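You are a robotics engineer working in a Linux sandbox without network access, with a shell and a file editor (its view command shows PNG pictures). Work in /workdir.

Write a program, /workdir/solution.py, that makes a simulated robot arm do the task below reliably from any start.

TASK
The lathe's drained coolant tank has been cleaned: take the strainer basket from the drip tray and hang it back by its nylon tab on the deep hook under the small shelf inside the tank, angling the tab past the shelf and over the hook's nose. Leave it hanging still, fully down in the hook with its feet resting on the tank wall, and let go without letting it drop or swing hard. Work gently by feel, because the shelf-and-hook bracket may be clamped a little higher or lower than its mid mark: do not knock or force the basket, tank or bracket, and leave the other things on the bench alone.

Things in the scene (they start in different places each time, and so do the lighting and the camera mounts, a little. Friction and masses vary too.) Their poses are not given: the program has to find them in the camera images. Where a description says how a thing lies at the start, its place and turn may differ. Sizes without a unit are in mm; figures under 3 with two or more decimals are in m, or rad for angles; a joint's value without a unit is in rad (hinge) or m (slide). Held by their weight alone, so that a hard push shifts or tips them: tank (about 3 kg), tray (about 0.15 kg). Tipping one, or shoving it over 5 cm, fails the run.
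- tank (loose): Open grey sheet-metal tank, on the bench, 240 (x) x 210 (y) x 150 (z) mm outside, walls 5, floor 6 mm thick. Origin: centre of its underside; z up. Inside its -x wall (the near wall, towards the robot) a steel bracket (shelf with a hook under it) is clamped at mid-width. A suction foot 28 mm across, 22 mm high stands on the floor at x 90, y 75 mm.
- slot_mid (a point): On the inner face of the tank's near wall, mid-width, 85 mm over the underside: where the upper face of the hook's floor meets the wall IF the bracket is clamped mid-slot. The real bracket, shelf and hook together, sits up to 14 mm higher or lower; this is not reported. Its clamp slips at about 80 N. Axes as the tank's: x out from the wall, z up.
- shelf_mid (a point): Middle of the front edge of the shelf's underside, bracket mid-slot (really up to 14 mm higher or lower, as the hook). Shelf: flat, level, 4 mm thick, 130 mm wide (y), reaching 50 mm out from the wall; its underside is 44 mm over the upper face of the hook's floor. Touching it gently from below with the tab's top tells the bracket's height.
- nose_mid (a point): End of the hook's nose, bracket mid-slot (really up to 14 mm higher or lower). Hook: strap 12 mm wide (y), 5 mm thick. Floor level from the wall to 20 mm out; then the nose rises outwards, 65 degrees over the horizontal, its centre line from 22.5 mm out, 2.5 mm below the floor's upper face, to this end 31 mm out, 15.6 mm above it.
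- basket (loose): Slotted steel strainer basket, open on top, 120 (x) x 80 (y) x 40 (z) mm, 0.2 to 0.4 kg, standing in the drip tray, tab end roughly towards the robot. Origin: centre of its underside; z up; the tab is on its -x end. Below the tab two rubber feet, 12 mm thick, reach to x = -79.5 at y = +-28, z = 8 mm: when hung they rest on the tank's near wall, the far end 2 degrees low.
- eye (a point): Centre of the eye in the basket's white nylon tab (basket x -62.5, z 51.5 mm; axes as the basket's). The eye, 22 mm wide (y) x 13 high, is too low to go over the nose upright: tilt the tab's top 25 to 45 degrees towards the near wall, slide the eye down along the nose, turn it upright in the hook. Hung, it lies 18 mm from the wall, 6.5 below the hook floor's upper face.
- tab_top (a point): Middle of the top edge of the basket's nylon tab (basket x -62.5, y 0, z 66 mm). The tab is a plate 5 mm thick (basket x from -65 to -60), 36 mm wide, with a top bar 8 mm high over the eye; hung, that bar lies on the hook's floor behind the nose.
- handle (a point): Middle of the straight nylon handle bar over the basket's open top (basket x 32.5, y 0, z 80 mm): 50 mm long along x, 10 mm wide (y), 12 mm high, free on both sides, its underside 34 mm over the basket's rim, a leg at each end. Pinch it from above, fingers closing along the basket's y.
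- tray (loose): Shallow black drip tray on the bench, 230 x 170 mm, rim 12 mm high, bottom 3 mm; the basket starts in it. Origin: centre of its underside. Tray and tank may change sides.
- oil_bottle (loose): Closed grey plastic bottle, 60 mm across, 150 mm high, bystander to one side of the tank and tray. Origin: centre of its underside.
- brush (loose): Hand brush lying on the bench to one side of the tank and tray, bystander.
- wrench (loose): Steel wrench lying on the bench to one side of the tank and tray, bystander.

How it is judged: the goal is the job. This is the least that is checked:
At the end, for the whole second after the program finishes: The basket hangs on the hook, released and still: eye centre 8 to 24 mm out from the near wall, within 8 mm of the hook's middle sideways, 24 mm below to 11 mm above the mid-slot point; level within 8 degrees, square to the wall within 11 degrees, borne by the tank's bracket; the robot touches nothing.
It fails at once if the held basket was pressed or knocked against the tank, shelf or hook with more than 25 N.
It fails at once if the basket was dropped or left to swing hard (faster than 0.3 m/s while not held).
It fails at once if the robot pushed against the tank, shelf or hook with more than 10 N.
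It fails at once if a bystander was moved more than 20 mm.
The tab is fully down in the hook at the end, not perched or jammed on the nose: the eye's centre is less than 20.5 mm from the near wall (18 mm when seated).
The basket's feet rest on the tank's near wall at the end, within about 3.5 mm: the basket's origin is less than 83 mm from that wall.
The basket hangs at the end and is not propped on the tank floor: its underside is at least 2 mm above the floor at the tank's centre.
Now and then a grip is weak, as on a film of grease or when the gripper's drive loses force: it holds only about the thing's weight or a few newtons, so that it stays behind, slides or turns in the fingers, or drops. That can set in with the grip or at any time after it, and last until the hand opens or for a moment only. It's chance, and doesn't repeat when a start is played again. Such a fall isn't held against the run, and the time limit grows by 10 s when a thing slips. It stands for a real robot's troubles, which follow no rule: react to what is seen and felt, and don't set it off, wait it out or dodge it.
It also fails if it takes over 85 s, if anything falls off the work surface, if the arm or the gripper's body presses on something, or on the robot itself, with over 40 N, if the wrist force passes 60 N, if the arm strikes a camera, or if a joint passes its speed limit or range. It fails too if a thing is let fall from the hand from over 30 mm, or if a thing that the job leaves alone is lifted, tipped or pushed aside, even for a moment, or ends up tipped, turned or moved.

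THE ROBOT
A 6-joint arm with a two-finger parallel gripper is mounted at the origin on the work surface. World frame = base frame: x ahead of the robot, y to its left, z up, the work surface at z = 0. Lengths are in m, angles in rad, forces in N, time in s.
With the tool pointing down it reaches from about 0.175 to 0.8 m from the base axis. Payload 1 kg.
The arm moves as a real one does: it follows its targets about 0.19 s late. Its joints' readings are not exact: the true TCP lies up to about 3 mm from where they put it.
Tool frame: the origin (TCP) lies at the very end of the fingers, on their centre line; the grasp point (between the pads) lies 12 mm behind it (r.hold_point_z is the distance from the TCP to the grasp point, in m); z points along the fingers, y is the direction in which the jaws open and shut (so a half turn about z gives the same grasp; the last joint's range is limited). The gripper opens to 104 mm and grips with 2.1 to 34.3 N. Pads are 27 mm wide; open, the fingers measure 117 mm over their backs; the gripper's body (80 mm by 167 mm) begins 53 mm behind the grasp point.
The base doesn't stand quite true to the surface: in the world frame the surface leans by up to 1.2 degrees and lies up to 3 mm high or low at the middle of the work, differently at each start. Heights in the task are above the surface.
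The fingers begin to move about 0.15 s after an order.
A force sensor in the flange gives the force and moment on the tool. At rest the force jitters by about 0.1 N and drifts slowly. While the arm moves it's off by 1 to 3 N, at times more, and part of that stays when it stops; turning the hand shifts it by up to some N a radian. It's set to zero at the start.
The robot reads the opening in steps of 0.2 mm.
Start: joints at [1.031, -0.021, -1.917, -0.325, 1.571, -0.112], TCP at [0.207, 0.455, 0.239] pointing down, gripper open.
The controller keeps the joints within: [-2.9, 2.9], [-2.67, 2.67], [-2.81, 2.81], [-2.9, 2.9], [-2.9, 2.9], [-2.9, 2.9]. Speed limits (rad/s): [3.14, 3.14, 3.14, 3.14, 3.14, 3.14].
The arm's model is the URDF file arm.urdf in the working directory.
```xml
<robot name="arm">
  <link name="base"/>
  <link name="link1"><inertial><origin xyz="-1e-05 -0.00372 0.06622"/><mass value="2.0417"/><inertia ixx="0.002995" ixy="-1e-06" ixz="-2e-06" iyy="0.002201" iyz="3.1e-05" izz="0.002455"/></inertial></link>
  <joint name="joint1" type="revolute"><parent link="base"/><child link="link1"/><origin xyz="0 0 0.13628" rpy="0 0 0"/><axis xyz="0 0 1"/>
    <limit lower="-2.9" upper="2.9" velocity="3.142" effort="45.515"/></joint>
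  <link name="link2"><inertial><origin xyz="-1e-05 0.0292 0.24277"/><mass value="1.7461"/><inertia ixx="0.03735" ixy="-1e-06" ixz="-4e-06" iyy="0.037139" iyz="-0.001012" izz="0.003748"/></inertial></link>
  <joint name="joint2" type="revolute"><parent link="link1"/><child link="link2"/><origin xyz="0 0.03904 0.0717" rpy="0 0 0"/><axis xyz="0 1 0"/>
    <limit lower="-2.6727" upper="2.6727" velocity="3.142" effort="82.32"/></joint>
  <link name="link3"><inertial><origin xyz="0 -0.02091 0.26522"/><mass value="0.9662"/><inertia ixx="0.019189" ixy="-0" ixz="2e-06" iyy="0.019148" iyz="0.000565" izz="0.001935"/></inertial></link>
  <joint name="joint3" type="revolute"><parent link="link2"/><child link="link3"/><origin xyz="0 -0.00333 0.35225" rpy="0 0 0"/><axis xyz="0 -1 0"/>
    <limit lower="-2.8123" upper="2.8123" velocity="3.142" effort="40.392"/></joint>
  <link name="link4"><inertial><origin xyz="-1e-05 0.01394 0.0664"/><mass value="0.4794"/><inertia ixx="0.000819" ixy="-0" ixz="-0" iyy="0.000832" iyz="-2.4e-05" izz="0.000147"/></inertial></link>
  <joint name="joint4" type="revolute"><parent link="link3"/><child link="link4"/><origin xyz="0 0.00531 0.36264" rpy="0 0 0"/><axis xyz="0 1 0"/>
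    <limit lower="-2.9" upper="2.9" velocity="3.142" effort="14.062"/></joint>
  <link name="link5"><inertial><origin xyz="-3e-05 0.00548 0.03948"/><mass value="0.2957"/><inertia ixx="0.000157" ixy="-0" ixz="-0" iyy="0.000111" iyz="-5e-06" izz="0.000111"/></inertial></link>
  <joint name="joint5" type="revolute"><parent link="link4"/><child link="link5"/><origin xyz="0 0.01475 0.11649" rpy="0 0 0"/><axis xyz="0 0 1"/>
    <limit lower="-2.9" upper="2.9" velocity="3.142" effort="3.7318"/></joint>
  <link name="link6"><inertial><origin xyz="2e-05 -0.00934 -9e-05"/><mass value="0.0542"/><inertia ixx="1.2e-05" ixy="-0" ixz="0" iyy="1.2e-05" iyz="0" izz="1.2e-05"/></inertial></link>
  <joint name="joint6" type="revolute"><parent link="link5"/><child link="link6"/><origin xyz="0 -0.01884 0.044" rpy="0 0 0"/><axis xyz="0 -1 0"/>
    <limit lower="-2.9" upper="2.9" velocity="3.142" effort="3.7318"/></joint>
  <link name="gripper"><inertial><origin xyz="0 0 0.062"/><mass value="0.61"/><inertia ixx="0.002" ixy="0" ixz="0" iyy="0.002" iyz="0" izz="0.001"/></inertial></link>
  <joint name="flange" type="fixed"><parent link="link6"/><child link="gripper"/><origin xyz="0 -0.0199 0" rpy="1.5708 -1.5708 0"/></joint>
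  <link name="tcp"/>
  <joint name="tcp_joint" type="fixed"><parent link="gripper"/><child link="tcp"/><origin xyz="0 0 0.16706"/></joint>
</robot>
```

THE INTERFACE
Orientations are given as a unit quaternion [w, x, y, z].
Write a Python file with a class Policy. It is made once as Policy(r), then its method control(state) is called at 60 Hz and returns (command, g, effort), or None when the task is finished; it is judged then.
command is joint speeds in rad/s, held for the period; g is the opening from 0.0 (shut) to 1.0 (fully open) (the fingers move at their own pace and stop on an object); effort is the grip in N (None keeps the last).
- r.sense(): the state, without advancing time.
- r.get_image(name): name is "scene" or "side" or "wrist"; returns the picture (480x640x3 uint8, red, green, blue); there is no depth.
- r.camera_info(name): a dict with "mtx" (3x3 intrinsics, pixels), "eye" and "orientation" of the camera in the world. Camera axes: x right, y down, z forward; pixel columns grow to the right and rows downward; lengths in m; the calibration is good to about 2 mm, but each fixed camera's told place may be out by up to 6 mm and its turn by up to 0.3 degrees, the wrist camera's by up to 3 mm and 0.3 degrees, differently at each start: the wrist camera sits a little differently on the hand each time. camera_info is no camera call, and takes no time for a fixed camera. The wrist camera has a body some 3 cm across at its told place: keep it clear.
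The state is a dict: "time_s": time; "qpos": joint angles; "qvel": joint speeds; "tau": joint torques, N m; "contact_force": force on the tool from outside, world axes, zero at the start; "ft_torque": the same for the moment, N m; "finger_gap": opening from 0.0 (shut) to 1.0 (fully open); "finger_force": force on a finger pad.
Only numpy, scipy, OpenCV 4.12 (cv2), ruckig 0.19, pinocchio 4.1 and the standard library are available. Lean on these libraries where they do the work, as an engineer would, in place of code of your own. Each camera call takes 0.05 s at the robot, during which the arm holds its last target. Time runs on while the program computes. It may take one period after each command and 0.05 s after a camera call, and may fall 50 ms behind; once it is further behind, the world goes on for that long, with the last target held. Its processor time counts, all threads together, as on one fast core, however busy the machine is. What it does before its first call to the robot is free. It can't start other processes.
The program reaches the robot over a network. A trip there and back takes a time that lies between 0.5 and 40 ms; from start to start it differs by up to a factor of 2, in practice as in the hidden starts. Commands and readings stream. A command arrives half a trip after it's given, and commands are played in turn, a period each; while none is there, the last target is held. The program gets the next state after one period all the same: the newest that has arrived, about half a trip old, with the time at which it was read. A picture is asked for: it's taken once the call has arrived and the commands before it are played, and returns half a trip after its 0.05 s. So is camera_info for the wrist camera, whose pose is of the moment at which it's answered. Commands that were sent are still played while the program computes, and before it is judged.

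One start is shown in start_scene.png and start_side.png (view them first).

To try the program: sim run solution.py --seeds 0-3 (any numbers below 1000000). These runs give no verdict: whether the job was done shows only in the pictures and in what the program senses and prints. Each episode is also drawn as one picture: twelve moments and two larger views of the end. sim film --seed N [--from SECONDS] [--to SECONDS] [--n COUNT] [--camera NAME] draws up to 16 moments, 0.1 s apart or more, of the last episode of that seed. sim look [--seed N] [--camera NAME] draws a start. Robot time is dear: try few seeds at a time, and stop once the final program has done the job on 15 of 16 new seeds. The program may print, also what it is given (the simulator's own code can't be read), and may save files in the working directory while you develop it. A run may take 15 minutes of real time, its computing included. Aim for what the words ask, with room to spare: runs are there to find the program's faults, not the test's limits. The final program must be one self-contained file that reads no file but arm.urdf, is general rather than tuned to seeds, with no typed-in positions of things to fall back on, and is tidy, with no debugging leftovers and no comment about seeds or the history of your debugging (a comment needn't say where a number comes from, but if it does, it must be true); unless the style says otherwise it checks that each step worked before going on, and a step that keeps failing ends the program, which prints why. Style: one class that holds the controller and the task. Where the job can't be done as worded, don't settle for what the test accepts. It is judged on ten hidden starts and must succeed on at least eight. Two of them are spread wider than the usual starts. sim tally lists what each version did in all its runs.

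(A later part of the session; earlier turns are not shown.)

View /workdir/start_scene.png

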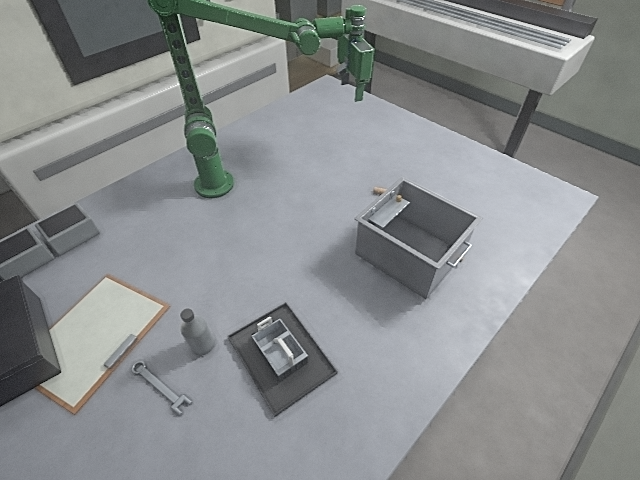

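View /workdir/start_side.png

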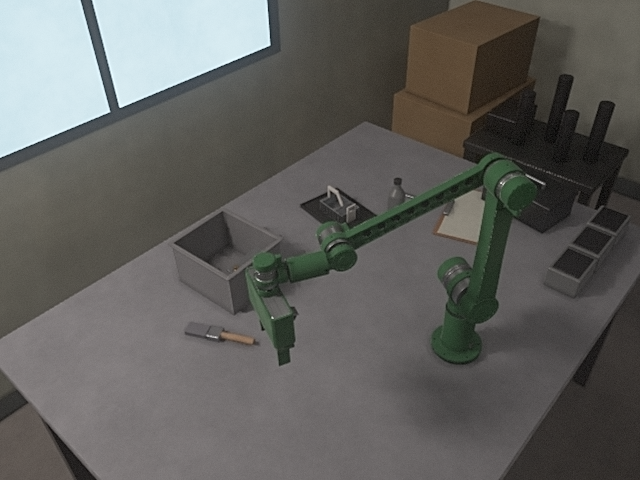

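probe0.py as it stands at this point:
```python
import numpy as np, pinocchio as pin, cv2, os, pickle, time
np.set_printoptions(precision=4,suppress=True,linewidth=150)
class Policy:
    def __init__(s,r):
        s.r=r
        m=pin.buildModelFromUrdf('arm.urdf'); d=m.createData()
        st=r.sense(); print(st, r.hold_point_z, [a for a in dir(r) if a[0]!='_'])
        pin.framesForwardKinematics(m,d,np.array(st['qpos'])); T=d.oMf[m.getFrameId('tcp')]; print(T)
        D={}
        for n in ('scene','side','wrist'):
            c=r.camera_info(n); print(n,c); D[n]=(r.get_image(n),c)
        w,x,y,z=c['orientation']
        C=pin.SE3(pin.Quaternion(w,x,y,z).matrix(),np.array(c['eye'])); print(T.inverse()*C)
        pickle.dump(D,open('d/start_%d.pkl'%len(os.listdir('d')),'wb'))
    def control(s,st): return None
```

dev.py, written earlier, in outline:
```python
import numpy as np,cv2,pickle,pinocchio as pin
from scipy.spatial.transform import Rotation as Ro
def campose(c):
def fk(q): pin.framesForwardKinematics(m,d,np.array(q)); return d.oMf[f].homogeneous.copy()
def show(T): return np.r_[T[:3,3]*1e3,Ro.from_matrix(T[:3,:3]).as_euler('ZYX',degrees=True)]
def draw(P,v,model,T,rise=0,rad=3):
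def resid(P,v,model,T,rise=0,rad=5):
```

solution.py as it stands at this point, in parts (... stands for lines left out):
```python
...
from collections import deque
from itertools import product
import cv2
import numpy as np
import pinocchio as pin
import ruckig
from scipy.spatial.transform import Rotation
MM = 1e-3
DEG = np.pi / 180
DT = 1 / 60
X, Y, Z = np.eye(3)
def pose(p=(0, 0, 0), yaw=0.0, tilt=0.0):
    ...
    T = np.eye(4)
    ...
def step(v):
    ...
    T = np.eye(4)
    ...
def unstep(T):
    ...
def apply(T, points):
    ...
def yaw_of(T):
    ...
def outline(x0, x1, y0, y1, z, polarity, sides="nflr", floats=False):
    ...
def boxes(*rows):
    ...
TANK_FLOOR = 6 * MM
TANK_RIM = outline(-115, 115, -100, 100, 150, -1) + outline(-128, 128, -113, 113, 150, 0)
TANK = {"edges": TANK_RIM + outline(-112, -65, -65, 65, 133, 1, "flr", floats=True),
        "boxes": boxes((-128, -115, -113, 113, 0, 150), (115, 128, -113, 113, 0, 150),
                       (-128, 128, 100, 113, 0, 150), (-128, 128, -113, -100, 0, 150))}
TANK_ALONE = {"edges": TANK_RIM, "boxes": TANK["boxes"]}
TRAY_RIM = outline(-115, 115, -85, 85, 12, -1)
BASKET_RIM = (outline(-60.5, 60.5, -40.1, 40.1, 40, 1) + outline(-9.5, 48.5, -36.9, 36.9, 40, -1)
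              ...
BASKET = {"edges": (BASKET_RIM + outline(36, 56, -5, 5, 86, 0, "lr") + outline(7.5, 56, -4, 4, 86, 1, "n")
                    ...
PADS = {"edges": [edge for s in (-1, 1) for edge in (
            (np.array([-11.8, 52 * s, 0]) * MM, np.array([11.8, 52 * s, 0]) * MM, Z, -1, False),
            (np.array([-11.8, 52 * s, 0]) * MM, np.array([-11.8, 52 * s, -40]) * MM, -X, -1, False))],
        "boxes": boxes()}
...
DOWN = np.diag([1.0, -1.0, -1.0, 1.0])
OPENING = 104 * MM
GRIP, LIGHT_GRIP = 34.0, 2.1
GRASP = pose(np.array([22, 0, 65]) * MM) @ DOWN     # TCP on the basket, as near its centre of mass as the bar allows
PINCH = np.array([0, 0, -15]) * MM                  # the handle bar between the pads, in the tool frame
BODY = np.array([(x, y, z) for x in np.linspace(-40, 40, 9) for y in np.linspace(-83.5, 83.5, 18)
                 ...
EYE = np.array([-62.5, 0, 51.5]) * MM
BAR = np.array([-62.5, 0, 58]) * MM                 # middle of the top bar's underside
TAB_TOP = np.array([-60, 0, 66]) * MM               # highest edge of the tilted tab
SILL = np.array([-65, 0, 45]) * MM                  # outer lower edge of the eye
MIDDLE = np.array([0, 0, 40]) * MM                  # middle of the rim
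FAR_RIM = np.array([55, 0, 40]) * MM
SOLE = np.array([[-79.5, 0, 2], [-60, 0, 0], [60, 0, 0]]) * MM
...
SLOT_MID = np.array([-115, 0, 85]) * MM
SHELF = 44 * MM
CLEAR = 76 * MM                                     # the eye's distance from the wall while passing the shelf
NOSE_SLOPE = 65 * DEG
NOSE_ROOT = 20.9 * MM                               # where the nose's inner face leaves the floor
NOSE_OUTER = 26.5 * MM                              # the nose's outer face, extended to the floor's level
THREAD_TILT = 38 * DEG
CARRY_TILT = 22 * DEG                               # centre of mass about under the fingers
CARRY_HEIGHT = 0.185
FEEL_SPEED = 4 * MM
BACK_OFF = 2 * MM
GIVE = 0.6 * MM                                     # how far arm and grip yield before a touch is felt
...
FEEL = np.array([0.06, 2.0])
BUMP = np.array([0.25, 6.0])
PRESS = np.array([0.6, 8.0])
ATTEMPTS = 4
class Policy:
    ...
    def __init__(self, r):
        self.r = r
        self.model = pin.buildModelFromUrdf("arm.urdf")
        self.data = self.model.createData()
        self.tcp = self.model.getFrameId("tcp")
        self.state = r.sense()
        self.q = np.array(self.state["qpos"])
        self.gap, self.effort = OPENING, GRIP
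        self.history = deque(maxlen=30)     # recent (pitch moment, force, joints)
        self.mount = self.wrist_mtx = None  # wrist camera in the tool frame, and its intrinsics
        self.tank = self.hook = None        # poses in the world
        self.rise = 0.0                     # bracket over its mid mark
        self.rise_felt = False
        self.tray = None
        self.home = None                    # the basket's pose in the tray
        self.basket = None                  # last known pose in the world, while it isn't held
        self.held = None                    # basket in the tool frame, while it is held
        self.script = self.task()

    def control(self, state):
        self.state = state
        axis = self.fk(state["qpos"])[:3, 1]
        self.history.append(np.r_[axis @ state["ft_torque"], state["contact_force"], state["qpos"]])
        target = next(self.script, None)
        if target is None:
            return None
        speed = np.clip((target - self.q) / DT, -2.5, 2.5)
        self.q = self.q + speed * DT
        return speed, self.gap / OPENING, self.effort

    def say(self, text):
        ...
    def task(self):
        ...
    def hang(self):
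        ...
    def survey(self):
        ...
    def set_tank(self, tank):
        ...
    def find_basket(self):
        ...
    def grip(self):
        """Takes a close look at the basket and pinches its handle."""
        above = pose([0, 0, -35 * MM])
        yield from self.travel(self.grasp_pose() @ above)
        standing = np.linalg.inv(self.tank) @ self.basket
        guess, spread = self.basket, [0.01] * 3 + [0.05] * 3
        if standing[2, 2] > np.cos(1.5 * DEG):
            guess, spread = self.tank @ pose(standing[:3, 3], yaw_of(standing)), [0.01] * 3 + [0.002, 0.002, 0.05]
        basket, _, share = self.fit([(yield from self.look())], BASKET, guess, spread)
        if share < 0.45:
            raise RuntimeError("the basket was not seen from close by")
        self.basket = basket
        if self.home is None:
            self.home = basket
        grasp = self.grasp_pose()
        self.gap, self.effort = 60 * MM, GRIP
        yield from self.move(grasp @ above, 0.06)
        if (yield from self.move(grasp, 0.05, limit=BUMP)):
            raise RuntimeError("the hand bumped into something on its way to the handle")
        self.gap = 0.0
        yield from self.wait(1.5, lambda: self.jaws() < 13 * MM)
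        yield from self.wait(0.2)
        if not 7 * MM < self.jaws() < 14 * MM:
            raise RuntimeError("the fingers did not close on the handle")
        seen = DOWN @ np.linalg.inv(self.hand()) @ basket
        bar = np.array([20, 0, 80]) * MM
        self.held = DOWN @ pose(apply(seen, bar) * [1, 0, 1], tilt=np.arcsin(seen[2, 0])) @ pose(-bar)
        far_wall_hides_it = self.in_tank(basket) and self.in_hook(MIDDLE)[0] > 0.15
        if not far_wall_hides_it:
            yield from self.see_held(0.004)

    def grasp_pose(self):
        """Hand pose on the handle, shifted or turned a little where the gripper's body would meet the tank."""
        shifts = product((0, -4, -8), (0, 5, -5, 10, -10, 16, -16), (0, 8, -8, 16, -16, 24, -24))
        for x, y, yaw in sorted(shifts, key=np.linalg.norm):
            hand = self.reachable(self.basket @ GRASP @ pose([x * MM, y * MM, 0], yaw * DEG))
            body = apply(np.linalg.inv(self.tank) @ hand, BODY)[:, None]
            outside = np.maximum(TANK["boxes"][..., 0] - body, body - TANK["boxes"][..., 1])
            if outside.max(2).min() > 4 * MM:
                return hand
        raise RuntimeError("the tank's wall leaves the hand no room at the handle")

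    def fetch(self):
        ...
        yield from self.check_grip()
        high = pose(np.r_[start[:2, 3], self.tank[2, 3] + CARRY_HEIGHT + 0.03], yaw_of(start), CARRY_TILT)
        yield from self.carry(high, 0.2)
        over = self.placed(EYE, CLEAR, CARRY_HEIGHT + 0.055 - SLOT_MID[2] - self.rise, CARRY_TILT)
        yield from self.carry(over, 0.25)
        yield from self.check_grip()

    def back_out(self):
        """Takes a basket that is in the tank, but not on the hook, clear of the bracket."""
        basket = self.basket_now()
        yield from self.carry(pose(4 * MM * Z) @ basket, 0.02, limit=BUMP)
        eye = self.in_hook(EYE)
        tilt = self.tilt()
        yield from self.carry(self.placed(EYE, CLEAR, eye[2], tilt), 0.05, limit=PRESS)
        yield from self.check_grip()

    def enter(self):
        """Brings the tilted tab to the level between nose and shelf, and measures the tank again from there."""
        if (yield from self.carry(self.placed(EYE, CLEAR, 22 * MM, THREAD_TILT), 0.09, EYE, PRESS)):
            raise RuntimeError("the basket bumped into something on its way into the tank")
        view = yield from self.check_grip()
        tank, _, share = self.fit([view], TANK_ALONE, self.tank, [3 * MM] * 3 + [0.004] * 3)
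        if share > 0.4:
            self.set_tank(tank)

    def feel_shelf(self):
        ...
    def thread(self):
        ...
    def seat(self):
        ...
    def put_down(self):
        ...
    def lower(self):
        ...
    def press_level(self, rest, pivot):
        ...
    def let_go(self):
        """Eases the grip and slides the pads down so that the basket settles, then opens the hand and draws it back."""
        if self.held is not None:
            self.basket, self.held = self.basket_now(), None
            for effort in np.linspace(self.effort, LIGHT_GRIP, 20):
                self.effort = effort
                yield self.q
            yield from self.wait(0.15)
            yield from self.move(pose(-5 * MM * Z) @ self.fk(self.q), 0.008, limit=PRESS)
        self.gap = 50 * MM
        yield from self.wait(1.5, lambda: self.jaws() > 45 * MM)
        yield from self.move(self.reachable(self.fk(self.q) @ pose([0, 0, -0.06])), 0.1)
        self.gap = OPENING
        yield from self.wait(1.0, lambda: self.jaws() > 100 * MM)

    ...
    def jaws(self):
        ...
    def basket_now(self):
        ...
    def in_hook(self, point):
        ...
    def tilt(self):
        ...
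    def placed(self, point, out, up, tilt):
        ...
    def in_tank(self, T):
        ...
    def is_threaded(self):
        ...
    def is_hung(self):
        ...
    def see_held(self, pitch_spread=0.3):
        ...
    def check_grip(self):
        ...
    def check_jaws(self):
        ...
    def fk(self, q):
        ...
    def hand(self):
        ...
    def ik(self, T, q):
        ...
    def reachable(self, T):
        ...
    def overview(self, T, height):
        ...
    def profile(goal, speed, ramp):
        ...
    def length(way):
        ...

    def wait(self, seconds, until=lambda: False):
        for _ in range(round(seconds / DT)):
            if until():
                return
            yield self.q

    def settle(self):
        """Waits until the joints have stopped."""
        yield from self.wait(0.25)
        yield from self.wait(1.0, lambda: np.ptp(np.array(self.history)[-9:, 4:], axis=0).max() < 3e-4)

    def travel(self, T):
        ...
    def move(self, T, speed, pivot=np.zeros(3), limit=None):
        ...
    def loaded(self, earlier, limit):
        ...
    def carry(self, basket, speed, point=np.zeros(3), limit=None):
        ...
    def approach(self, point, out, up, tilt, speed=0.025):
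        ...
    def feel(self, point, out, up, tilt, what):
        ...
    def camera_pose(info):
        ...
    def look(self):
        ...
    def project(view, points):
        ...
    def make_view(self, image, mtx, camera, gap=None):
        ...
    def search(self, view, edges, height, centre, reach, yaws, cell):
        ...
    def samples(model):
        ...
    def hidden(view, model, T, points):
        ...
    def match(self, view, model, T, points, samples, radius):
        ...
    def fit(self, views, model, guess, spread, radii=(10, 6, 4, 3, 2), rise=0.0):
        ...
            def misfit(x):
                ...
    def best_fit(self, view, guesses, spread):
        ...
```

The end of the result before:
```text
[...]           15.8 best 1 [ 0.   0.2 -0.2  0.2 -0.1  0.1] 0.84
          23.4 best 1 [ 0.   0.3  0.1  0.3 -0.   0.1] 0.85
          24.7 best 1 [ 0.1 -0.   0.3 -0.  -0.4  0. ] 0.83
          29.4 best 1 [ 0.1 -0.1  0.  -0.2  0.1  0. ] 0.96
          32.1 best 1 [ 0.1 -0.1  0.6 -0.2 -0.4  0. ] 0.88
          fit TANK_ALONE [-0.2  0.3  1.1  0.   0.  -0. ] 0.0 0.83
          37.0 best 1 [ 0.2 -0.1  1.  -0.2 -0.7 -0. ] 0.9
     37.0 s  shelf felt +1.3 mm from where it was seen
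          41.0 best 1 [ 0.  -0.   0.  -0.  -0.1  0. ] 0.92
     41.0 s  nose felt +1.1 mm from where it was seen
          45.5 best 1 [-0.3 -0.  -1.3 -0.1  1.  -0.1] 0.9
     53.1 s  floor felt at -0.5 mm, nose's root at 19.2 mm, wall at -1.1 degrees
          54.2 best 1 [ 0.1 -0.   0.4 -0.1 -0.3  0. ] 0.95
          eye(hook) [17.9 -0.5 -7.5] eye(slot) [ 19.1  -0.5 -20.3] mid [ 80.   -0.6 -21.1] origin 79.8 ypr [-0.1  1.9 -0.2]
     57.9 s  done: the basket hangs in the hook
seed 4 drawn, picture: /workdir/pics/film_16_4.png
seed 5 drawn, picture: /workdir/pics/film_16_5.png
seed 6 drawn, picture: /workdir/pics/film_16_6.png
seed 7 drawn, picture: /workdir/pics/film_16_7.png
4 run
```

```bash
cd /workdir; cat > weak.sh <<'E'
# seed:spec ...
for a in "$@"; do sd=${a%%:*}; (cat solution.py; echo "VERB=${V:-0}; WEAK=[(${a#*:})]; STOP=84"; cat hook.txt) > trial_$sd.py; sim run trial_$sd.py --seeds $sd 2>&1 | grep -v "PADS"; done
E
bash weak.sh 10:3,99,2.1 11:10,99,2.1 12:17.5,99,2.1 13:6.8,1,0 14:15,1,0
```

```text
seed 10: ran (64.07 s, 0.44 s of it while the program computed)
  peaks (forces smoothed over 0.04 s; joint_speed as a share of its limit): {'wrist_N': 6.31, 'joint_speed': 0.5}
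  printed:
    tag 12400
      4.9 s  tank at [0.621 0.189], bracket -0.1 mm by sight
    weak (3, 99, 2.1)
     20.4 s  attempt 1 failed: the basket slipped in the fingers (7 mm, 7 degrees)
          eye(hook) [ 76.2   0.1 -26.9] eye(slot) [ 76.2   0.1 -27. ] mid [138.6   0.2 -38.9] origin 138.3 ypr [0.  0.4 0.1]
          clearance 16 [ 0. -0.  0.  0. -0.  0.]
          clearance 16 [ 0.  0.  0. -0.  0.  0.]
     41.5 s  shelf felt +0.4 mm from where it was seen
     45.7 s  nose felt +0.9 mm from where it was seen
     57.8 s  floor felt at -0.4 mm, nose's root at 19.3 mm, wall at -1.1 degrees
          eye(hook) [18.3  0.2 -6.5] eye(slot) [19.1  0.2 -6.2] mid [ 80.3   0.  -20.5] origin 79.5 ypr [-0.1  2.3 -0.2]
     62.6 s  done: the basket hangs in the hook
seed 10 drawn, picture: /workdir/pics/film_17_10.png
1 run
seed 11: ran (67.58 s, 0.58 s of it while the program computed)
  peaks (forces smoothed over 0.04 s; joint_speed as a share of its limit): {'wrist_N': 6.66, 'joint_speed': 0.44}
  printed:
    tag 85200
      4.4 s  tank at [0.506 0.254], bracket -3.9 mm by sight
    weak (10, 99, 2.1)
     23.1 s  attempt 1 failed: the basket slipped in the fingers (13 mm, 9 degrees)
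          eye(hook) [ 76.4   0.3 -23.5] eye(slot) [ 76.4   0.3 -27.4] mid [ 1.389e+02  1.000e-01 -3.520e+01] origin 138.7 ypr [-0.2  0.2 -0.1]
          clearance 16 [ 0. -0.  0. -0. -0.  0.]
          clearance 16 [ 0. -0.  0. -0. -0.  0.]
     44.9 s  shelf felt -0.0 mm from where it was seen
     49.2 s  nose felt +0.4 mm from where it was seen
     61.3 s  floor felt at -0.5 mm, nose's root at 19.6 mm, wall at -0.9 degrees
          eye(hook) [18.5 -0.2 -7.1] eye(slot) [ 18.9  -0.2 -11. ] mid [ 80.4  -0.1 -21.5] origin 79.0 ypr [ 0.1  2.6 -0.1]
     66.1 s  done: the basket hangs in the hook
seed 11 drawn, picture: /workdir/pics/film_18_11.png
1 run
seed 12: ran (40.88 s, 0.38 s of it while the program computed)
  peaks (forces smoothed over 0.04 s; joint_speed as a share of its limit): {'wrist_N': 7.22, 'joint_speed': 0.33}
  printed:
    tag 92033
      4.9 s  tank at [ 0.599 -0.209], bracket -12.4 mm by sight
    weak (17.5, 99, 2.1)
     25.2 s  shelf felt +0.7 mm from where it was seen
     29.5 s  nose felt +0.1 mm from where it was seen
     33.3 s  attempt 1 failed: unexpected contact with the eye at [19. -0. -2.] mm
          eye(hook) [19.1  0.4 -7.5] eye(slot) [ 19.3   0.4 -19.2] mid [ 81.2   0.2 -21.1] origin 80.0 ypr [-0.1  1.9 -0.3]
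     39.5 s  done: the basket hangs in the hook
seed 12 drawn, picture: /workdir/pics/film_19_12.png
1 run
seed 13: ran (82.08 s, 0.7 s of it while the program computed)
  peaks (forces smoothed over 0.04 s; joint_speed as a share of its limit): {'wrist_N': 7.34, 'joint_speed': 0.74}
  printed:
    tag 31744
      5.1 s  tank at [ 0.564 -0.248], bracket +6.7 mm by sight
    weak (6.8, 1, 0)
     20.1 s  attempt 1 failed: the basket fell out of the fingers
     20.5 s  the basket has dropped
          eye(hook) [ 97.7  11.6 -34. ] eye(slot) [ 97.7  11.6 -27.3] mid [159.3   1.1 -45.7] origin 159.1 ypr [-9.7  0.2  0.1]
          clearance 6 [-0.  0. -0.  0.  0. -8.]
          clearance 7 [-0. -0.  0. -0.  0. -8.]
     36.9 s  attempt 2 failed: the basket slipped in the fingers (7 mm, 2 degrees)
          eye(hook) [ 76.7  -0.5 -34.9] eye(slot) [ 76.7  -0.5 -28.2] mid [139.2  -0.5 -46.6] origin 139.1 ypr [-0.1  0.1  0.4]
          clearance 15 [ 0.  0.  0.  0. -0.  0.]
          clearance 16 [0. 0. 0. 0. 0. 0.]
     59.1 s  shelf felt -0.3 mm from where it was seen
     63.2 s  nose felt +0.5 mm from where it was seen
     75.4 s  floor felt at +0.2 mm, nose's root at 19.6 mm, wall at -0.7 degrees
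          eye(hook) [18.7 -0.9 -6.8] eye(slot) [19.2 -0.9 -0.3] mid [ 80.6  -0.8 -20.9] origin 79.5 ypr [0.  2.4 0.1]
     80.6 s  done: the basket hangs in the hook
seed 13 drawn, picture: /workdir/pics/film_20_13.png
1 run
seed 14: ran (34.59 s, 0.68 s of it while the program computed)
  peaks (forces smoothed over 0.04 s; joint_speed as a share of its limit): {'wrist_N': 5.59, 'joint_speed': 0.33}
  printed:
    tag 07980
      4.6 s  tank at [ 0.582 -0.119], bracket +4.1 mm by sight
    weak (15, 1, 0)
     24.9 s  shelf felt +1.2 mm from where it was seen
     28.2 s  attempt 1 failed: the basket fell out of the fingers
     28.5 s  the basket has dropped
          eye(hook) [18.7 -0.4 -6.5] eye(slot) [18.7 -0.4 -1.2] mid [ 80.7  -0.2 -20.3] origin 79.3 ypr [-0.   2.1  1.2]
     33.0 s  done: the basket hangs in the hook
seed 14 drawn, picture: /workdir/pics/film_21_14.png
1 run
```

```bash
cd /workdir; python - <<'E'
import pickle,numpy as np
np.set_printoptions(precision=2,suppress=True,linewidth=170)
for tag in ('31744','12400','85200'):
    L,V,F=pickle.load(open(f'd/r_{tag}.pkl','rb'))
    v=np.array([l[0]['qvel'] for l in L]);c=np.diff([l[1] for l in L],axis=0)*60;t=np.array([l[0]['time_s'] for l in L])
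    k=abs(v).max(1).argmax();print(t[k],v[k]);k=abs(c).max(1).argmax();print(t[k],c[k])
exec(open('ed.py').read())
between("    def back_out(","    def enter(",'''    def back_out(self):
        """Takes a basket that is in the tank, but not on the hook, clear of the bracket and the far wall."""
        yield from self.carry(pose(4 * MM * Z) @ self.basket_now(), 0.02, limit=PRESS)
        if (yield from self.carry(self.placed(EYE, CLEAR, self.in_hook(EYE)[2], self.tilt()), 0.05, limit=PRESS)):
            raise RuntimeError("the basket caught on something in the tank")
        yield from self.see_held()

''')
save()
E
bash weak.sh 15:2.3,1,0 16:3.0,1,0 17:4.0,1,0 18:4.6,1,0
```

```text
32.3167 [-0.18 -0.25 -0.64 -1.34  0.48 -0.01]
32.15 [-0.2  -0.2  -0.63 -1.39  0.51  0.01]
35.6333 [ 0.2  -0.26 -0.73 -1.56 -0.46  0.01]
35.45 [ 0.18 -0.22 -0.72 -1.66 -0.49 -0.01]
38.9167 [ 0.31 -0.16 -0.57 -1.39 -0.74  0.06]
38.7167 [ 0.34 -0.13 -0.59 -1.49 -0.81  0.04]
seed 15: ran (62.32 s, 1.12 s of it while the program computed)
  peaks (forces smoothed over 0.04 s; joint_speed as a share of its limit): {'wrist_N': 6.67, 'joint_speed': 0.32}
  printed:
    tag 96190
      5.0 s  tank at [0.556 0.114], bracket +6.7 mm by sight
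    weak (2.3, 1, 0)
     15.7 s  attempt 1 failed: the basket fell out of the fingers
     16.9 s  the basket has dropped
     38.8 s  shelf felt +2.2 mm from where it was seen
     43.5 s  nose felt -0.3 mm from where it was seen
     56.1 s  floor felt at -0.3 mm, nose's root at 20.5 mm, wall at -1.2 degrees
          eye(hook) [19.3  0.5 -7.4] eye(slot) [19.   0.5  1.5] mid [ 81.3   0.5 -21.3] origin 79.5 ypr [-0.   2.2  0.3]
     60.9 s  done: the basket hangs in the hook
seed 15 drawn, picture: /workdir/pics/film_22_15.png
1 run
seed 16: ran (64.81 s, 0.83 s of it while the program computed)
  peaks (forces smoothed over 0.04 s; joint_speed as a share of its limit): {'wrist_N': 6.01, 'joint_speed': 0.33}
  printed:
    tag 24296
      5.0 s  tank at [ 0.661 -0.204], bracket -10.5 mm by sight
    weak (3.0, 1, 0)
     16.6 s  attempt 1 failed: the basket fell out of the fingers
     17.5 s  the basket has dropped
     41.9 s  shelf felt +0.4 mm from where it was seen
     46.2 s  nose felt +0.1 mm from where it was seen
     58.6 s  floor felt at -0.9 mm, nose's root at 20.2 mm, wall at -0.0 degrees
          eye(hook) [19.  -0.5 -7.3] eye(slot) [ 19.1  -0.5 -17.4] mid [ 80.9  -0.6 -21.7] origin 79.1 ypr [ 0.   2.7 -0.1]
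     63.4 s  done: the basket hangs in the hook
seed 16 drawn, picture: /workdir/pics/film_23_16.png
1 run
seed 17: ran (27.17 s, 1.1 s of it while the program computed)
  peaks (forces smoothed over 0.04 s; joint_speed as a share of its limit): {'wrist_N': 4.08, 'joint_speed': 0.31}
  printed:
    tag 06365
      4.5 s  tank at [0.552 0.248], bracket +12.1 mm by sight
    weak (4.0, 1, 0)
     17.0 s  attempt 1 failed: the basket fell out of the fingers
     17.3 s  the basket has dropped
     25.5 s  giving up: the basket was not found standing upright
seed 17 drawn, picture: /workdir/pics/film_24_17.png
1 run
seed 18: ran (29.61 s, 0.62 s of it while the program computed)
  peaks (forces smoothed over 0.04 s; joint_speed as a share of its limit): {'wrist_N': 3.14, 'joint_speed': 0.33}
  printed:
    tag 95303
      5.7 s  tank at [ 0.534 -0.232], bracket +11.1 mm by sight
    weak (4.6, 1, 0)
     18.7 s  attempt 1 failed: the basket fell out of the fingers
     19.1 s  the basket has dropped
          eye(hook) [ 76.4  15.3 -37.9] eye(slot) [ 76.4  15.3 -26.8] mid [134.   39.8 -49. ] origin 134.1 ypr [22.9 -0.4  0.5]
     22.6 s  attempt 2 failed: the tank's wall leaves the hand no room at the handle
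          eye(hook) [ 76.7  15.2 -37.9] eye(slot) [ 76.7  15.2 -26.8] mid [134.2  39.7 -49. ] origin 134.4 ypr [23.  -0.4  0.4]
     24.6 s  attempt 3 failed: the tank's wall leaves the hand no room at the handle
          eye(hook) [ 76.8  15.3 -38.1] eye(slot) [ 76.8  15.3 -27. ] mid [134.4  39.7 -49.2] origin 134.6 ypr [22.9 -0.4  0.2]
     26.4 s  attempt 4 failed: the tank's wall leaves the hand no room at the handle
          eye(hook) [ 76.9  15.3 -38.9] eye(slot) [ 76.9  15.3 -27.8] mid [134.6  39.7 -49.7] origin 135.0 ypr [22.9 -0.6  0.1]
     28.2 s  giving up: the basket is not hung after 4 attempts
seed 18 drawn, picture: /workdir/pics/film_25_18.png
1 run
```

View /workdir/pics/film_24_17.png

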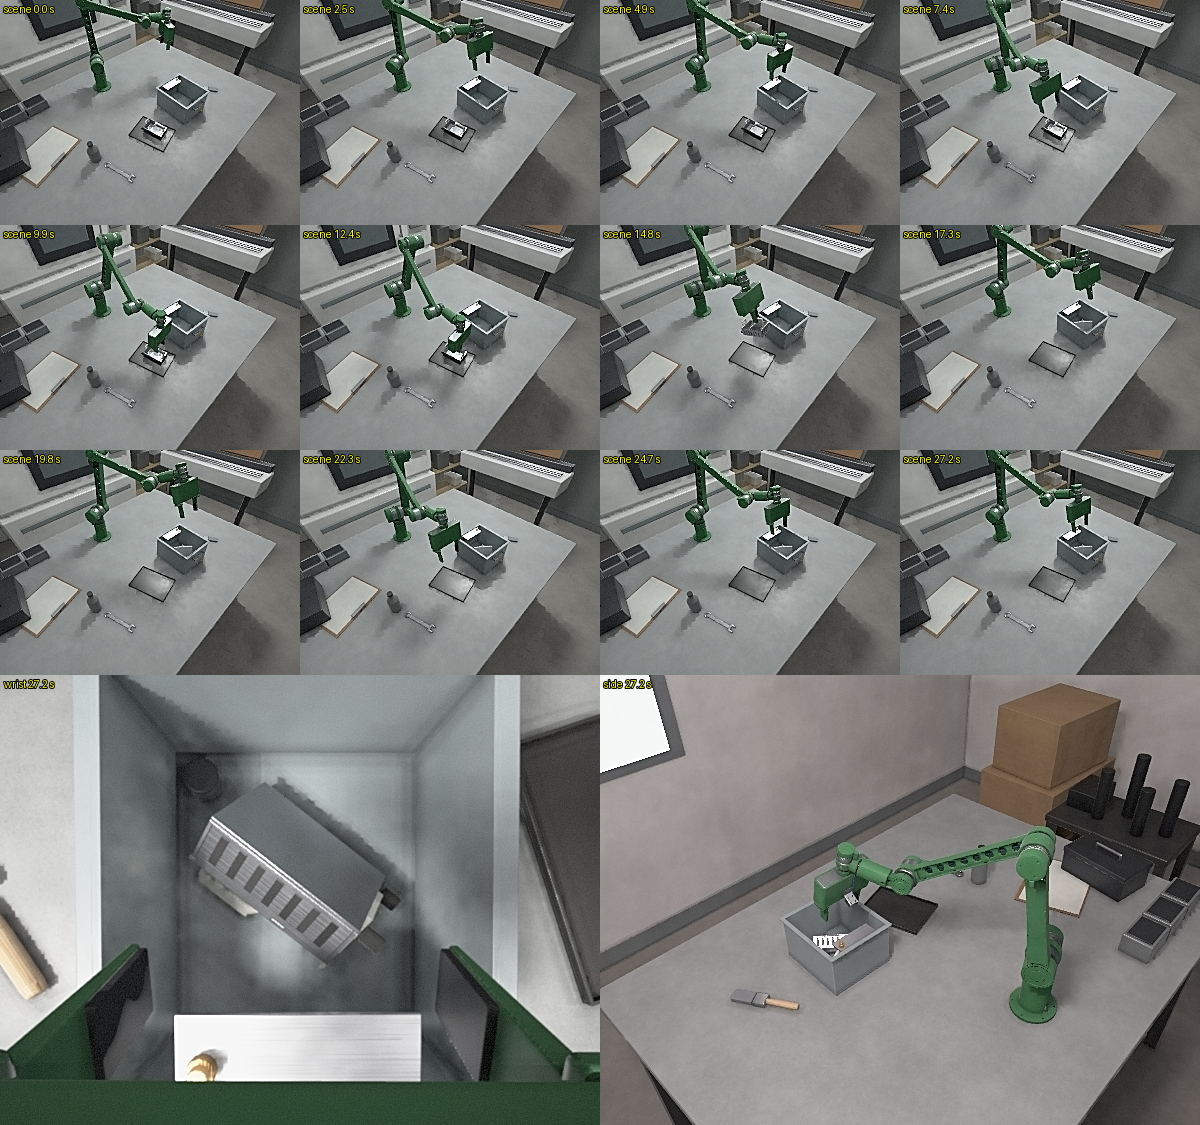

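```bash
cd /workdir; python - <<'E'
exec(open('ed.py').read())
rep("        if self.home is None:\n","        if not self.in_tank(basket):\n")
rep("# the basket's pose in the tray","# where the basket was picked up outside the tank")
between("        self.gap, self.effort = 60 * MM, GRIP","        if not 7 * MM",'''        aside = abs(apply(np.linalg.inv(grasp) @ basket, HANDLE)[1])
        self.gap, self.effort = min(36 * MM + 2.5 * aside, OPENING), 8.0
        yield from self.move(grasp @ above, 0.06)
        yield from self.wait(0.6, lambda: self.jaws() < self.gap + 20 * MM)
        if (yield from self.move(grasp, 0.05, limit=BUMP)):
            raise RuntimeError("the hand bumped into something on its way to the handle")
        while self.gap > 0:
            self.gap = max(self.gap - 0.06 * DT, 0.0)
            yield self.q
        yield from self.wait(1.0, lambda: self.jaws() < 12 * MM)
        yield from self.squeeze(GRIP)
''')
rep('''        bar = np.array([20, 0, 80]) * MM
        self.held = DOWN @ pose(apply(seen, bar) * [1, 0, 1], tilt=np.arcsin(seen[2, 0])) @ pose(-bar)''','''        self.held = DOWN @ pose(apply(seen, HANDLE) * [1, 0, 1], tilt=np.arcsin(seen[2, 0])) @ pose(-HANDLE)''')
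rep("MIDDLE =","HANDLE = np.array([22, 0, 80]) * MM                 # where the bar is pinched\nMIDDLE =")
rep("(0, 5, -5, 10, -10, 16, -16), (0, 8, -8, 16, -16, 24, -24))","range(-36, 37, 4), range(-24, 25, 8))")
rep('''            hand = self.reachable(self.basket @ GRASP @ pose([x * MM, y * MM, 0], yaw * DEG))
''','''            hand = centred @ pose([x * MM, y * MM, 0], yaw * DEG)
''')
rep("        shifts = product(","        centred = self.reachable(self.basket @ GRASP)\n        shifts = product(")
rep('''            for effort in np.linspace(self.effort, LIGHT_GRIP, 20):
                self.effort = effort
                yield self.q
            yield from self.wait(0.15)
''','''            yield from self.squeeze(LIGHT_GRIP)
''')
rep("    def settle(self):",'''    def squeeze(self, effort):
        """Changes the grip force gradually."""
        for value in np.linspace(self.effort, effort, 15):
            self.effort = value
            yield self.q
        yield from self.wait(0.2)

    def settle(self):''')
rep("THREAD_TILT), 0.09, EYE","THREAD_TILT), 0.075, EYE")
rep("-2.5, 2.5)","-2.0, 2.0)")
save()
E
cat > probe0.py <<'E'
import pickle,os
class Policy:
    def __init__(s,r):
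        D={n:(r.get_image(n),r.camera_info(n)) for n in ('scene','wrist')};D['q']=r.sense()['qpos']
        pickle.dump(D,open('d/s_%05d.pkl'%(D['scene'][1]['eye'][0]*1e6%1e5),'wb'))
    def control(s,st): return None
E
sim run probe0.py --seeds 100-131 | tail -1
cat > a.py <<'E'
from dev import *
import solution as S,glob
from solution import *
P=S.Policy.__new__(S.Policy);I=[];pp=[]
for fn in sorted(glob.glob('d/s_*.pkl')):
    D=pickle.load(open(fn,'rb'));im,info=D['scene']
    mount=np.linalg.inv(fk(D['q']))@campose(D['wrist'][1])
    pads,_,sh=P.fit([P.make_view(D['wrist'][0],D['wrist'][1]['mtx'],mount)],PADS,np.eye(4),[3*MM]*3+[1e-4]*3,(16,10,6,3,2));pp.append(pads[:3,3]*1e3)
    scene=P.make_view(im,info['mtx'],campose(info));ws=np.array([.5,0]),.45
    a,tank=P.search(scene,TANK_RIM,0.,*ws,np.arange(-60,61,2.5)*DEG,3.5*MM)
    corners=np.array([(x,y,z) for x in (-130,130) for y in (-115,115) for z in (0,150)])*MM
    cv2.fillConvexPoly(scene["free"],cv2.convexHull(P.project(scene,apply(tank,corners)).astype(np.int32)),0)
    a2,_=P.search(scene,TANK_RIM,0.,*ws,np.arange(-60,61,2.5)*DEG,3.5*MM)
    b,tray=P.search(scene,TRAY_RIM,0.,*ws,np.arange(-90,90,4)*DEG,5*MM)
    cv2.fillConvexPoly(scene["free"],cv2.convexHull(P.project(scene,apply(tray,corners*[1,.85,.1])).astype(np.int32)),0)
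    b2,_=P.search(scene,TRAY_RIM,0.,*ws,np.arange(-90,90,4)*DEG,5*MM)
    print(fn[4:9],np.array([a,a2,b,b2,sh]),show(tank)[[0,1,3]].round(),show(tray)[[0,1,3]].round(),round(np.linalg.norm(tank[:2,3]),2),pp[-1])
    im=im[...,::-1].copy()
    for T,E in ((tank,TANK_RIM[4:]),(tray,TRAY_RIM)):
        for e in E: cv2.polylines(im,[P.project(scene,apply(T,np.array(e[:2]))).astype('i4')],0,(0,0,255))
    I.append(cv2.resize(im[130:470,130:560],None,fx=.7,fy=.7,interpolation=cv2.INTER_AREA))
print(np.mean(pp,0),np.std(pp,0));mosaic(I,c=6)
E
python a.py
```

View /workdir/m.png

```text
32 run
03927 [0.51 0.24 0.72 0.23 1.  ] [526. 253.  10.] [653. -48.  34.] 0.58 [-1.3  -1.81  0.78]
05354 [0.44 0.19 0.79 0.27 1.  ] [522. 229.   2.] [ 661. -193.   -6.] 0.57 [ 1.06  1.06 -0.35]
05787 [0.34 0.2  0.78 0.28 1.  ] [531. 254. -10.] [ 619. -126.    2.] 0.59 [-0.31  0.95  0.03]
06583 [0.48 0.21 0.81 0.34 1.  ] [ 571. -157.   -5.] [556. 173.  -2.] 0.59 [ 0.13  1.75 -0.17]
06824 [0.56 0.24 0.71 0.24 1.  ] [ 618. -260.    5.] [688. 118. -22.] 0.67 [-1.7  -0.74  2.14]
08678 [0.57 0.2  0.69 0.22 1.  ] [626. 214.   0.] [ 578. -128.   10.] 0.66 [-0.11  1.93  0.07]
10571 [0.47 0.22 0.8  0.31 1.  ] [ 576. -267.   10.] [542. 125. -10.] 0.63 [-1.88 -2.08  1.6 ]
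10586 [0.53 0.25 0.6  0.32 1.  ] [669.  52.  -7.] [ 553. -248.  -10.] 0.67 [-3.52 -0.26 -0.67]
10965 [0.43 0.22 0.81 0.31 1.  ] [599. 218.   2.] [628. -81.   2.] 0.64 [-1.64 -0.17  0.23]
11822 [0.52 0.21 0.82 0.33 1.  ] [ 665. -168.    2.] [643. 157.  18.] 0.69 [-2.01 -0.47 -0.36]
12749 [0.38 0.19 0.68 0.22 0.94] [599. 185.  -2.] [ 575. -109.  -18.] 0.63 [ 0.37 -0.73  3.09]
16598 [0.58 0.24 0.64 0.26 1.  ] [553. -78.  -7.] [564. 238.  14.] 0.56 [-1.12 -1.11 -0.59]
18801 [0.53 0.21 0.36 0.3  0.97] [664. 221.  10.] [542. -27. -70.] 0.7 [ 1.83 -2.48  0.97]
19023 [0.53 0.23 0.45 0.26 1.  ] [ 570. -171.   -2.] [541. 262.   2.] 0.59 [-2.1   1.84  0.9 ]
21084 [0.5  0.27 0.74 0.32 1.  ] [ 531. -184.   -2.] [608. 258.  26.] 0.56 [1.38 0.76 0.52]
21418 [0.43 0.22 0.79 0.33 1.  ] [689.  92.   2.] [ 601. -256.   10.] 0.69 [-0.18 -2.36  1.24]
23203 [0.57 0.24 0.65 0.28 1.  ] [663. 271.   5.] [ 547. -282.  -10.] 0.72 [-0.71  0.02  1.32]
26463 [0.49 0.22 0.77 0.31 0.94] [552. 238.  -5.] [ 630. -153.   26.] 0.6 [ 0.42 -1.16  3.09]
27249 [0.48 0.21 0.83 0.26 0.94] [ 499. -233.    7.] [562. 193.  -2.] 0.55 [ 0.44 -0.97  3.64]
27650 [0.53 0.27 0.81 0.29 1.  ] [657. 170.  -7.] [646. -98. -14.] 0.68 [ 0.48 -1.87  1.33]
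28929 [0.64 0.21 0.73 0.26 0.94] [668. 165.   2.] [ 576. -235.  -18.] 0.69 [ 1.9  -0.62  0.41]
32701 [0.47 0.23 0.78 0.28 1.  ] [636. 168. -10.] [ 597. -202.    2.] 0.66 [-2.17 -1.56 -0.11]
35549 [0.6  0.22 0.54 0.3  1.  ] [ 641. -170.    5.] [678. 106. -22.] 0.66 [-2.49 -0.54  1.4 ]
37740 [0.66 0.2  0.42 0.27 1.  ] [580. 274. -10.] [ 513. -129.  -82.] 0.64 [-2.56 -1.18  0.31]
78093 [0.46 0.19 0.64 0.3  1.  ] [ 538. -200.    0.] [588.  46.  10.] 0.57 [-2.34 -0.77 -0.96]
79699 [0.55 0.22 0.49 0.36 1.  ] [ 570. -217.    0.] [561. 120.  18.] 0.61 [-0.5 -0.5 -0.4]
88152 [0.55 0.22 0.84 0.27 1.  ] [ 585. -190.    7.] [504. 165.   2.] 0.62 [-1.93  0.47  0.62]
90208 [0.57 0.22 0.66 0.29 1.  ] [543. 196.  -7.] [641. -89.  14.] 0.58 [-0.44  0.2   0.21]
92400 [0.53 0.21 0.77 0.27 1.  ] [602. 107.  -7.] [ 611. -194.  -18.] 0.61 [-1.61 -0.4   2.21]
95189 [0.45 0.19 0.72 0.32 1.  ] [607. 218.  10.] [ 623. -211.  -14.] 0.65 [-1.54 -1.7   1.65]
95720 [0.55 0.19 0.76 0.28 1.  ] [540. 107.  -2.] [ 524. -238.  -10.] 0.55 [-2.84 -1.2   2.11]
95815 [0.52 0.2  0.62 0.25 1.  ] [ 594. -296.   -5.] [543. 255.  22.] 0.66 [-0.3  -1.97  1.38]
[-0.85 -0.55  0.86] [1.38 1.18 1.15]
```

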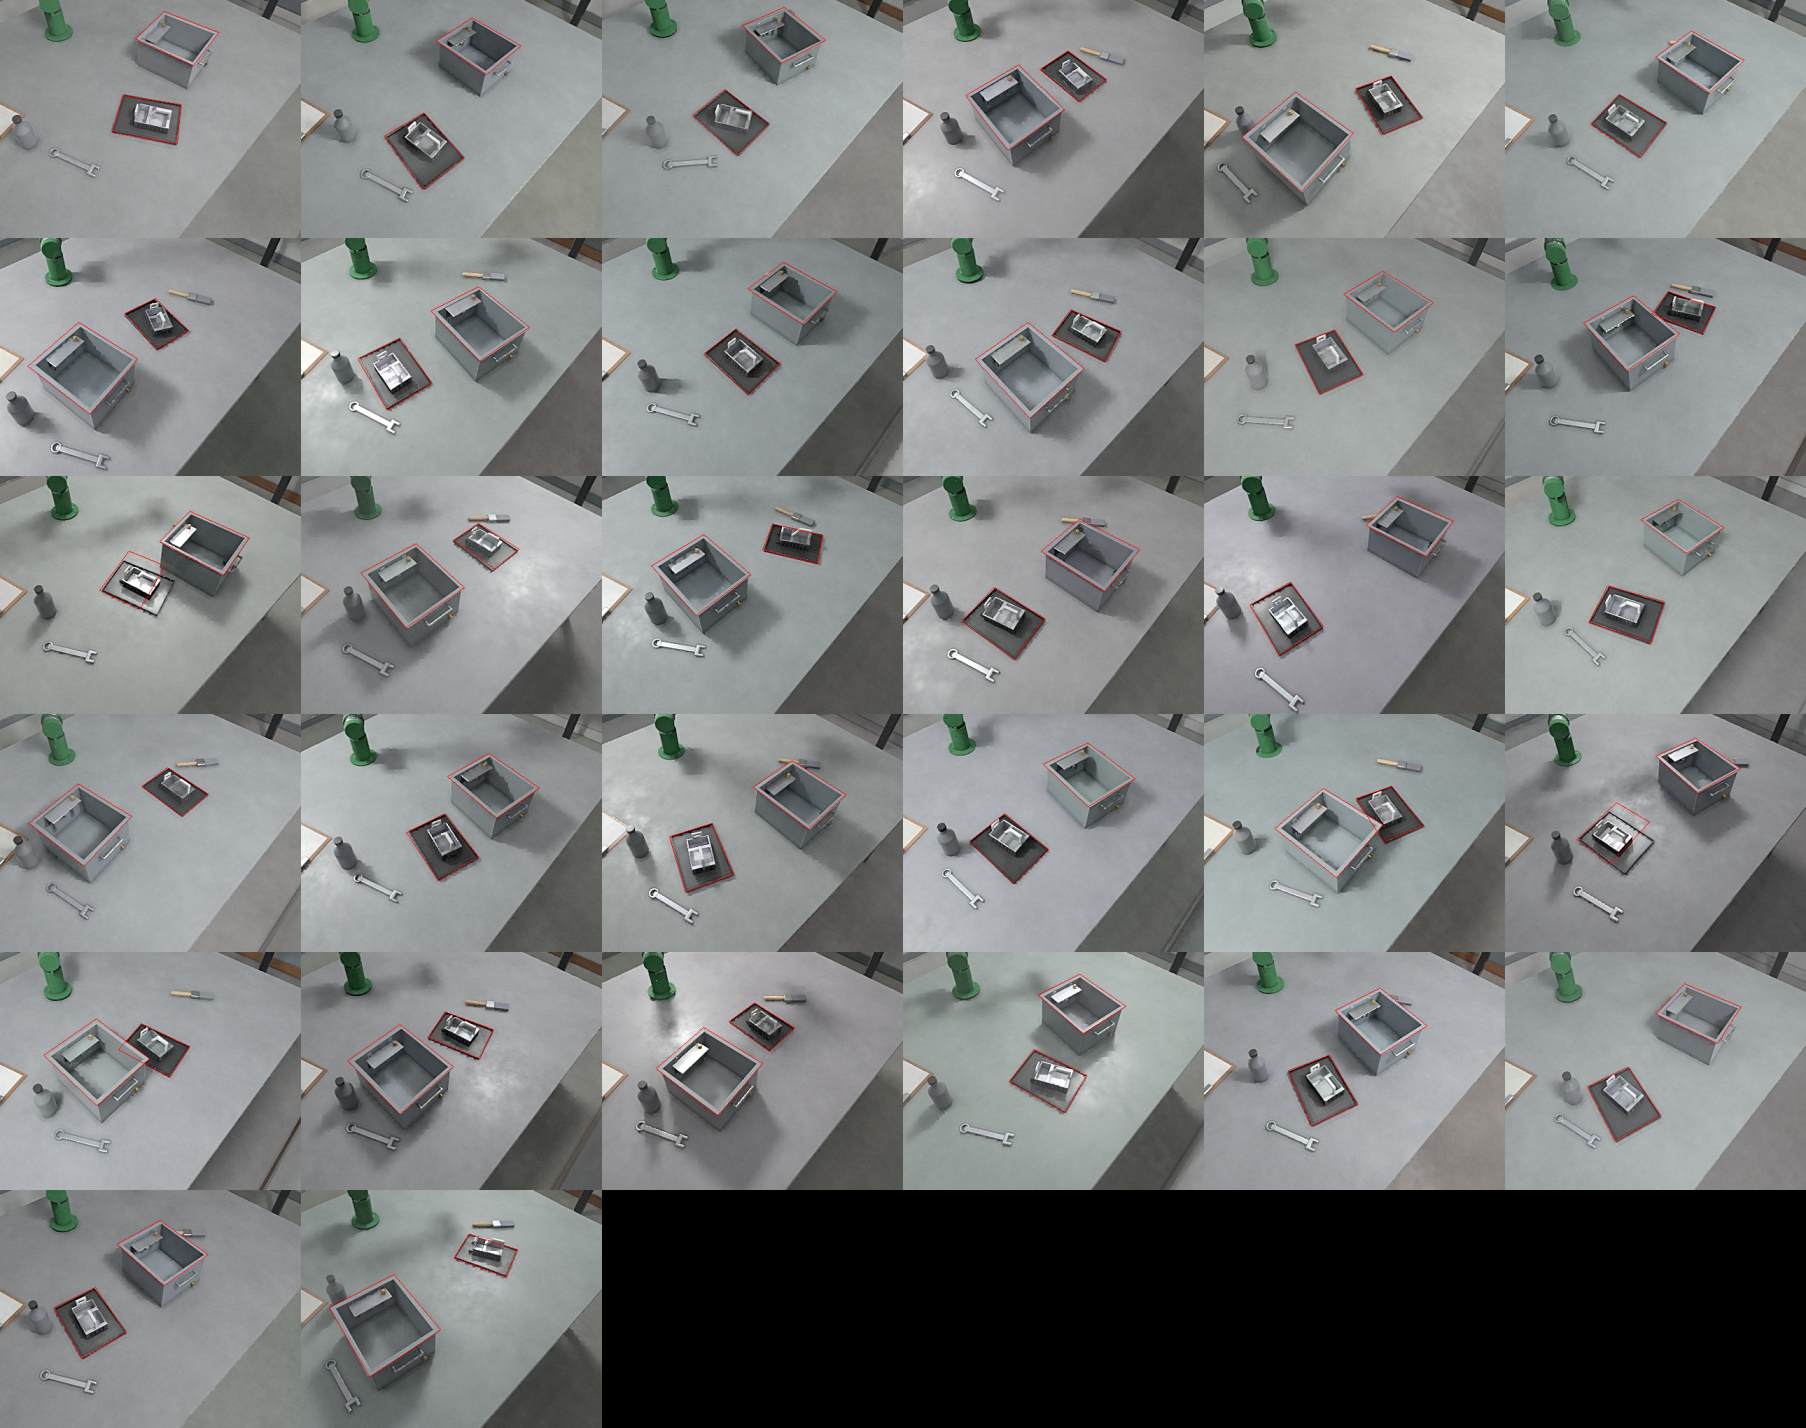

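```bash
cd /workdir; cat > a.py <<'E'
from dev import *
import solution as S,glob,time
from solution import *
P=S.Policy.__new__(S.Policy);SC=[];ws=np.array([.5,0]),.45
corners=np.array([(x,y,z) for x in (-130,130) for y in (-115,115) for z in (0,150)])*MM
for fn in sorted(glob.glob('d/s_*.pkl')):
    D=pickle.load(open(fn,'rb'));im,info=D['scene']
    scene=P.make_view(im,info['mtx'],campose(info))
    a,tank=P.search(scene,TANK_RIM,0.,*ws,np.arange(-15,16,2.5)*DEG,3.5*MM)
    cv2.fillConvexPoly(scene["free"],cv2.convexHull(P.project(scene,apply(tank,corners)).astype(np.int32)),0);SC.append(scene)
for name,E,cell,st in (('outer3.5',TRAY_RIM,3.5,3),('both',outline(-116,116,-86,86,8,-1)+outline(-109,109,-79,79,8,0),3.5,3),('z6',outline(-117,117,-87,87,6,-1),4,3)):
    R=[];t=time.time()
    for sc in SC:
        sc=dict(sc,free=sc['free'].copy())
        b,tray=P.search(sc,E,0.,*ws,np.arange(-90,90,st)*DEG,cell*MM)
        cv2.fillConvexPoly(sc["free"],cv2.convexHull(P.project(sc,apply(tray,corners*[1,.85,.1])).astype(np.int32)),0)
        b2,_=P.search(sc,E,0.,*ws,np.arange(-90,90,st)*DEG,cell*MM);R.append((b/b2,show(tray)[3]))
    R=np.array(R);print(name,np.sort(R[:,0])[:8],abs(R[:,1]).max(),(time.time()-t)/64)
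E
python a.py
```

```text
outer3.5 [1.2  1.72 1.8  1.87 1.92 1.99 2.11 2.21] 81.0 0.2043507844209671
both [1.57 1.65 1.69 1.71 1.76 1.77 1.79 1.8 ] 33.0 0.2520693764090538
z6 [1.9  1.9  2.05 2.1  2.29 2.32 2.42 2.43] 33.0 0.19482068717479706
```

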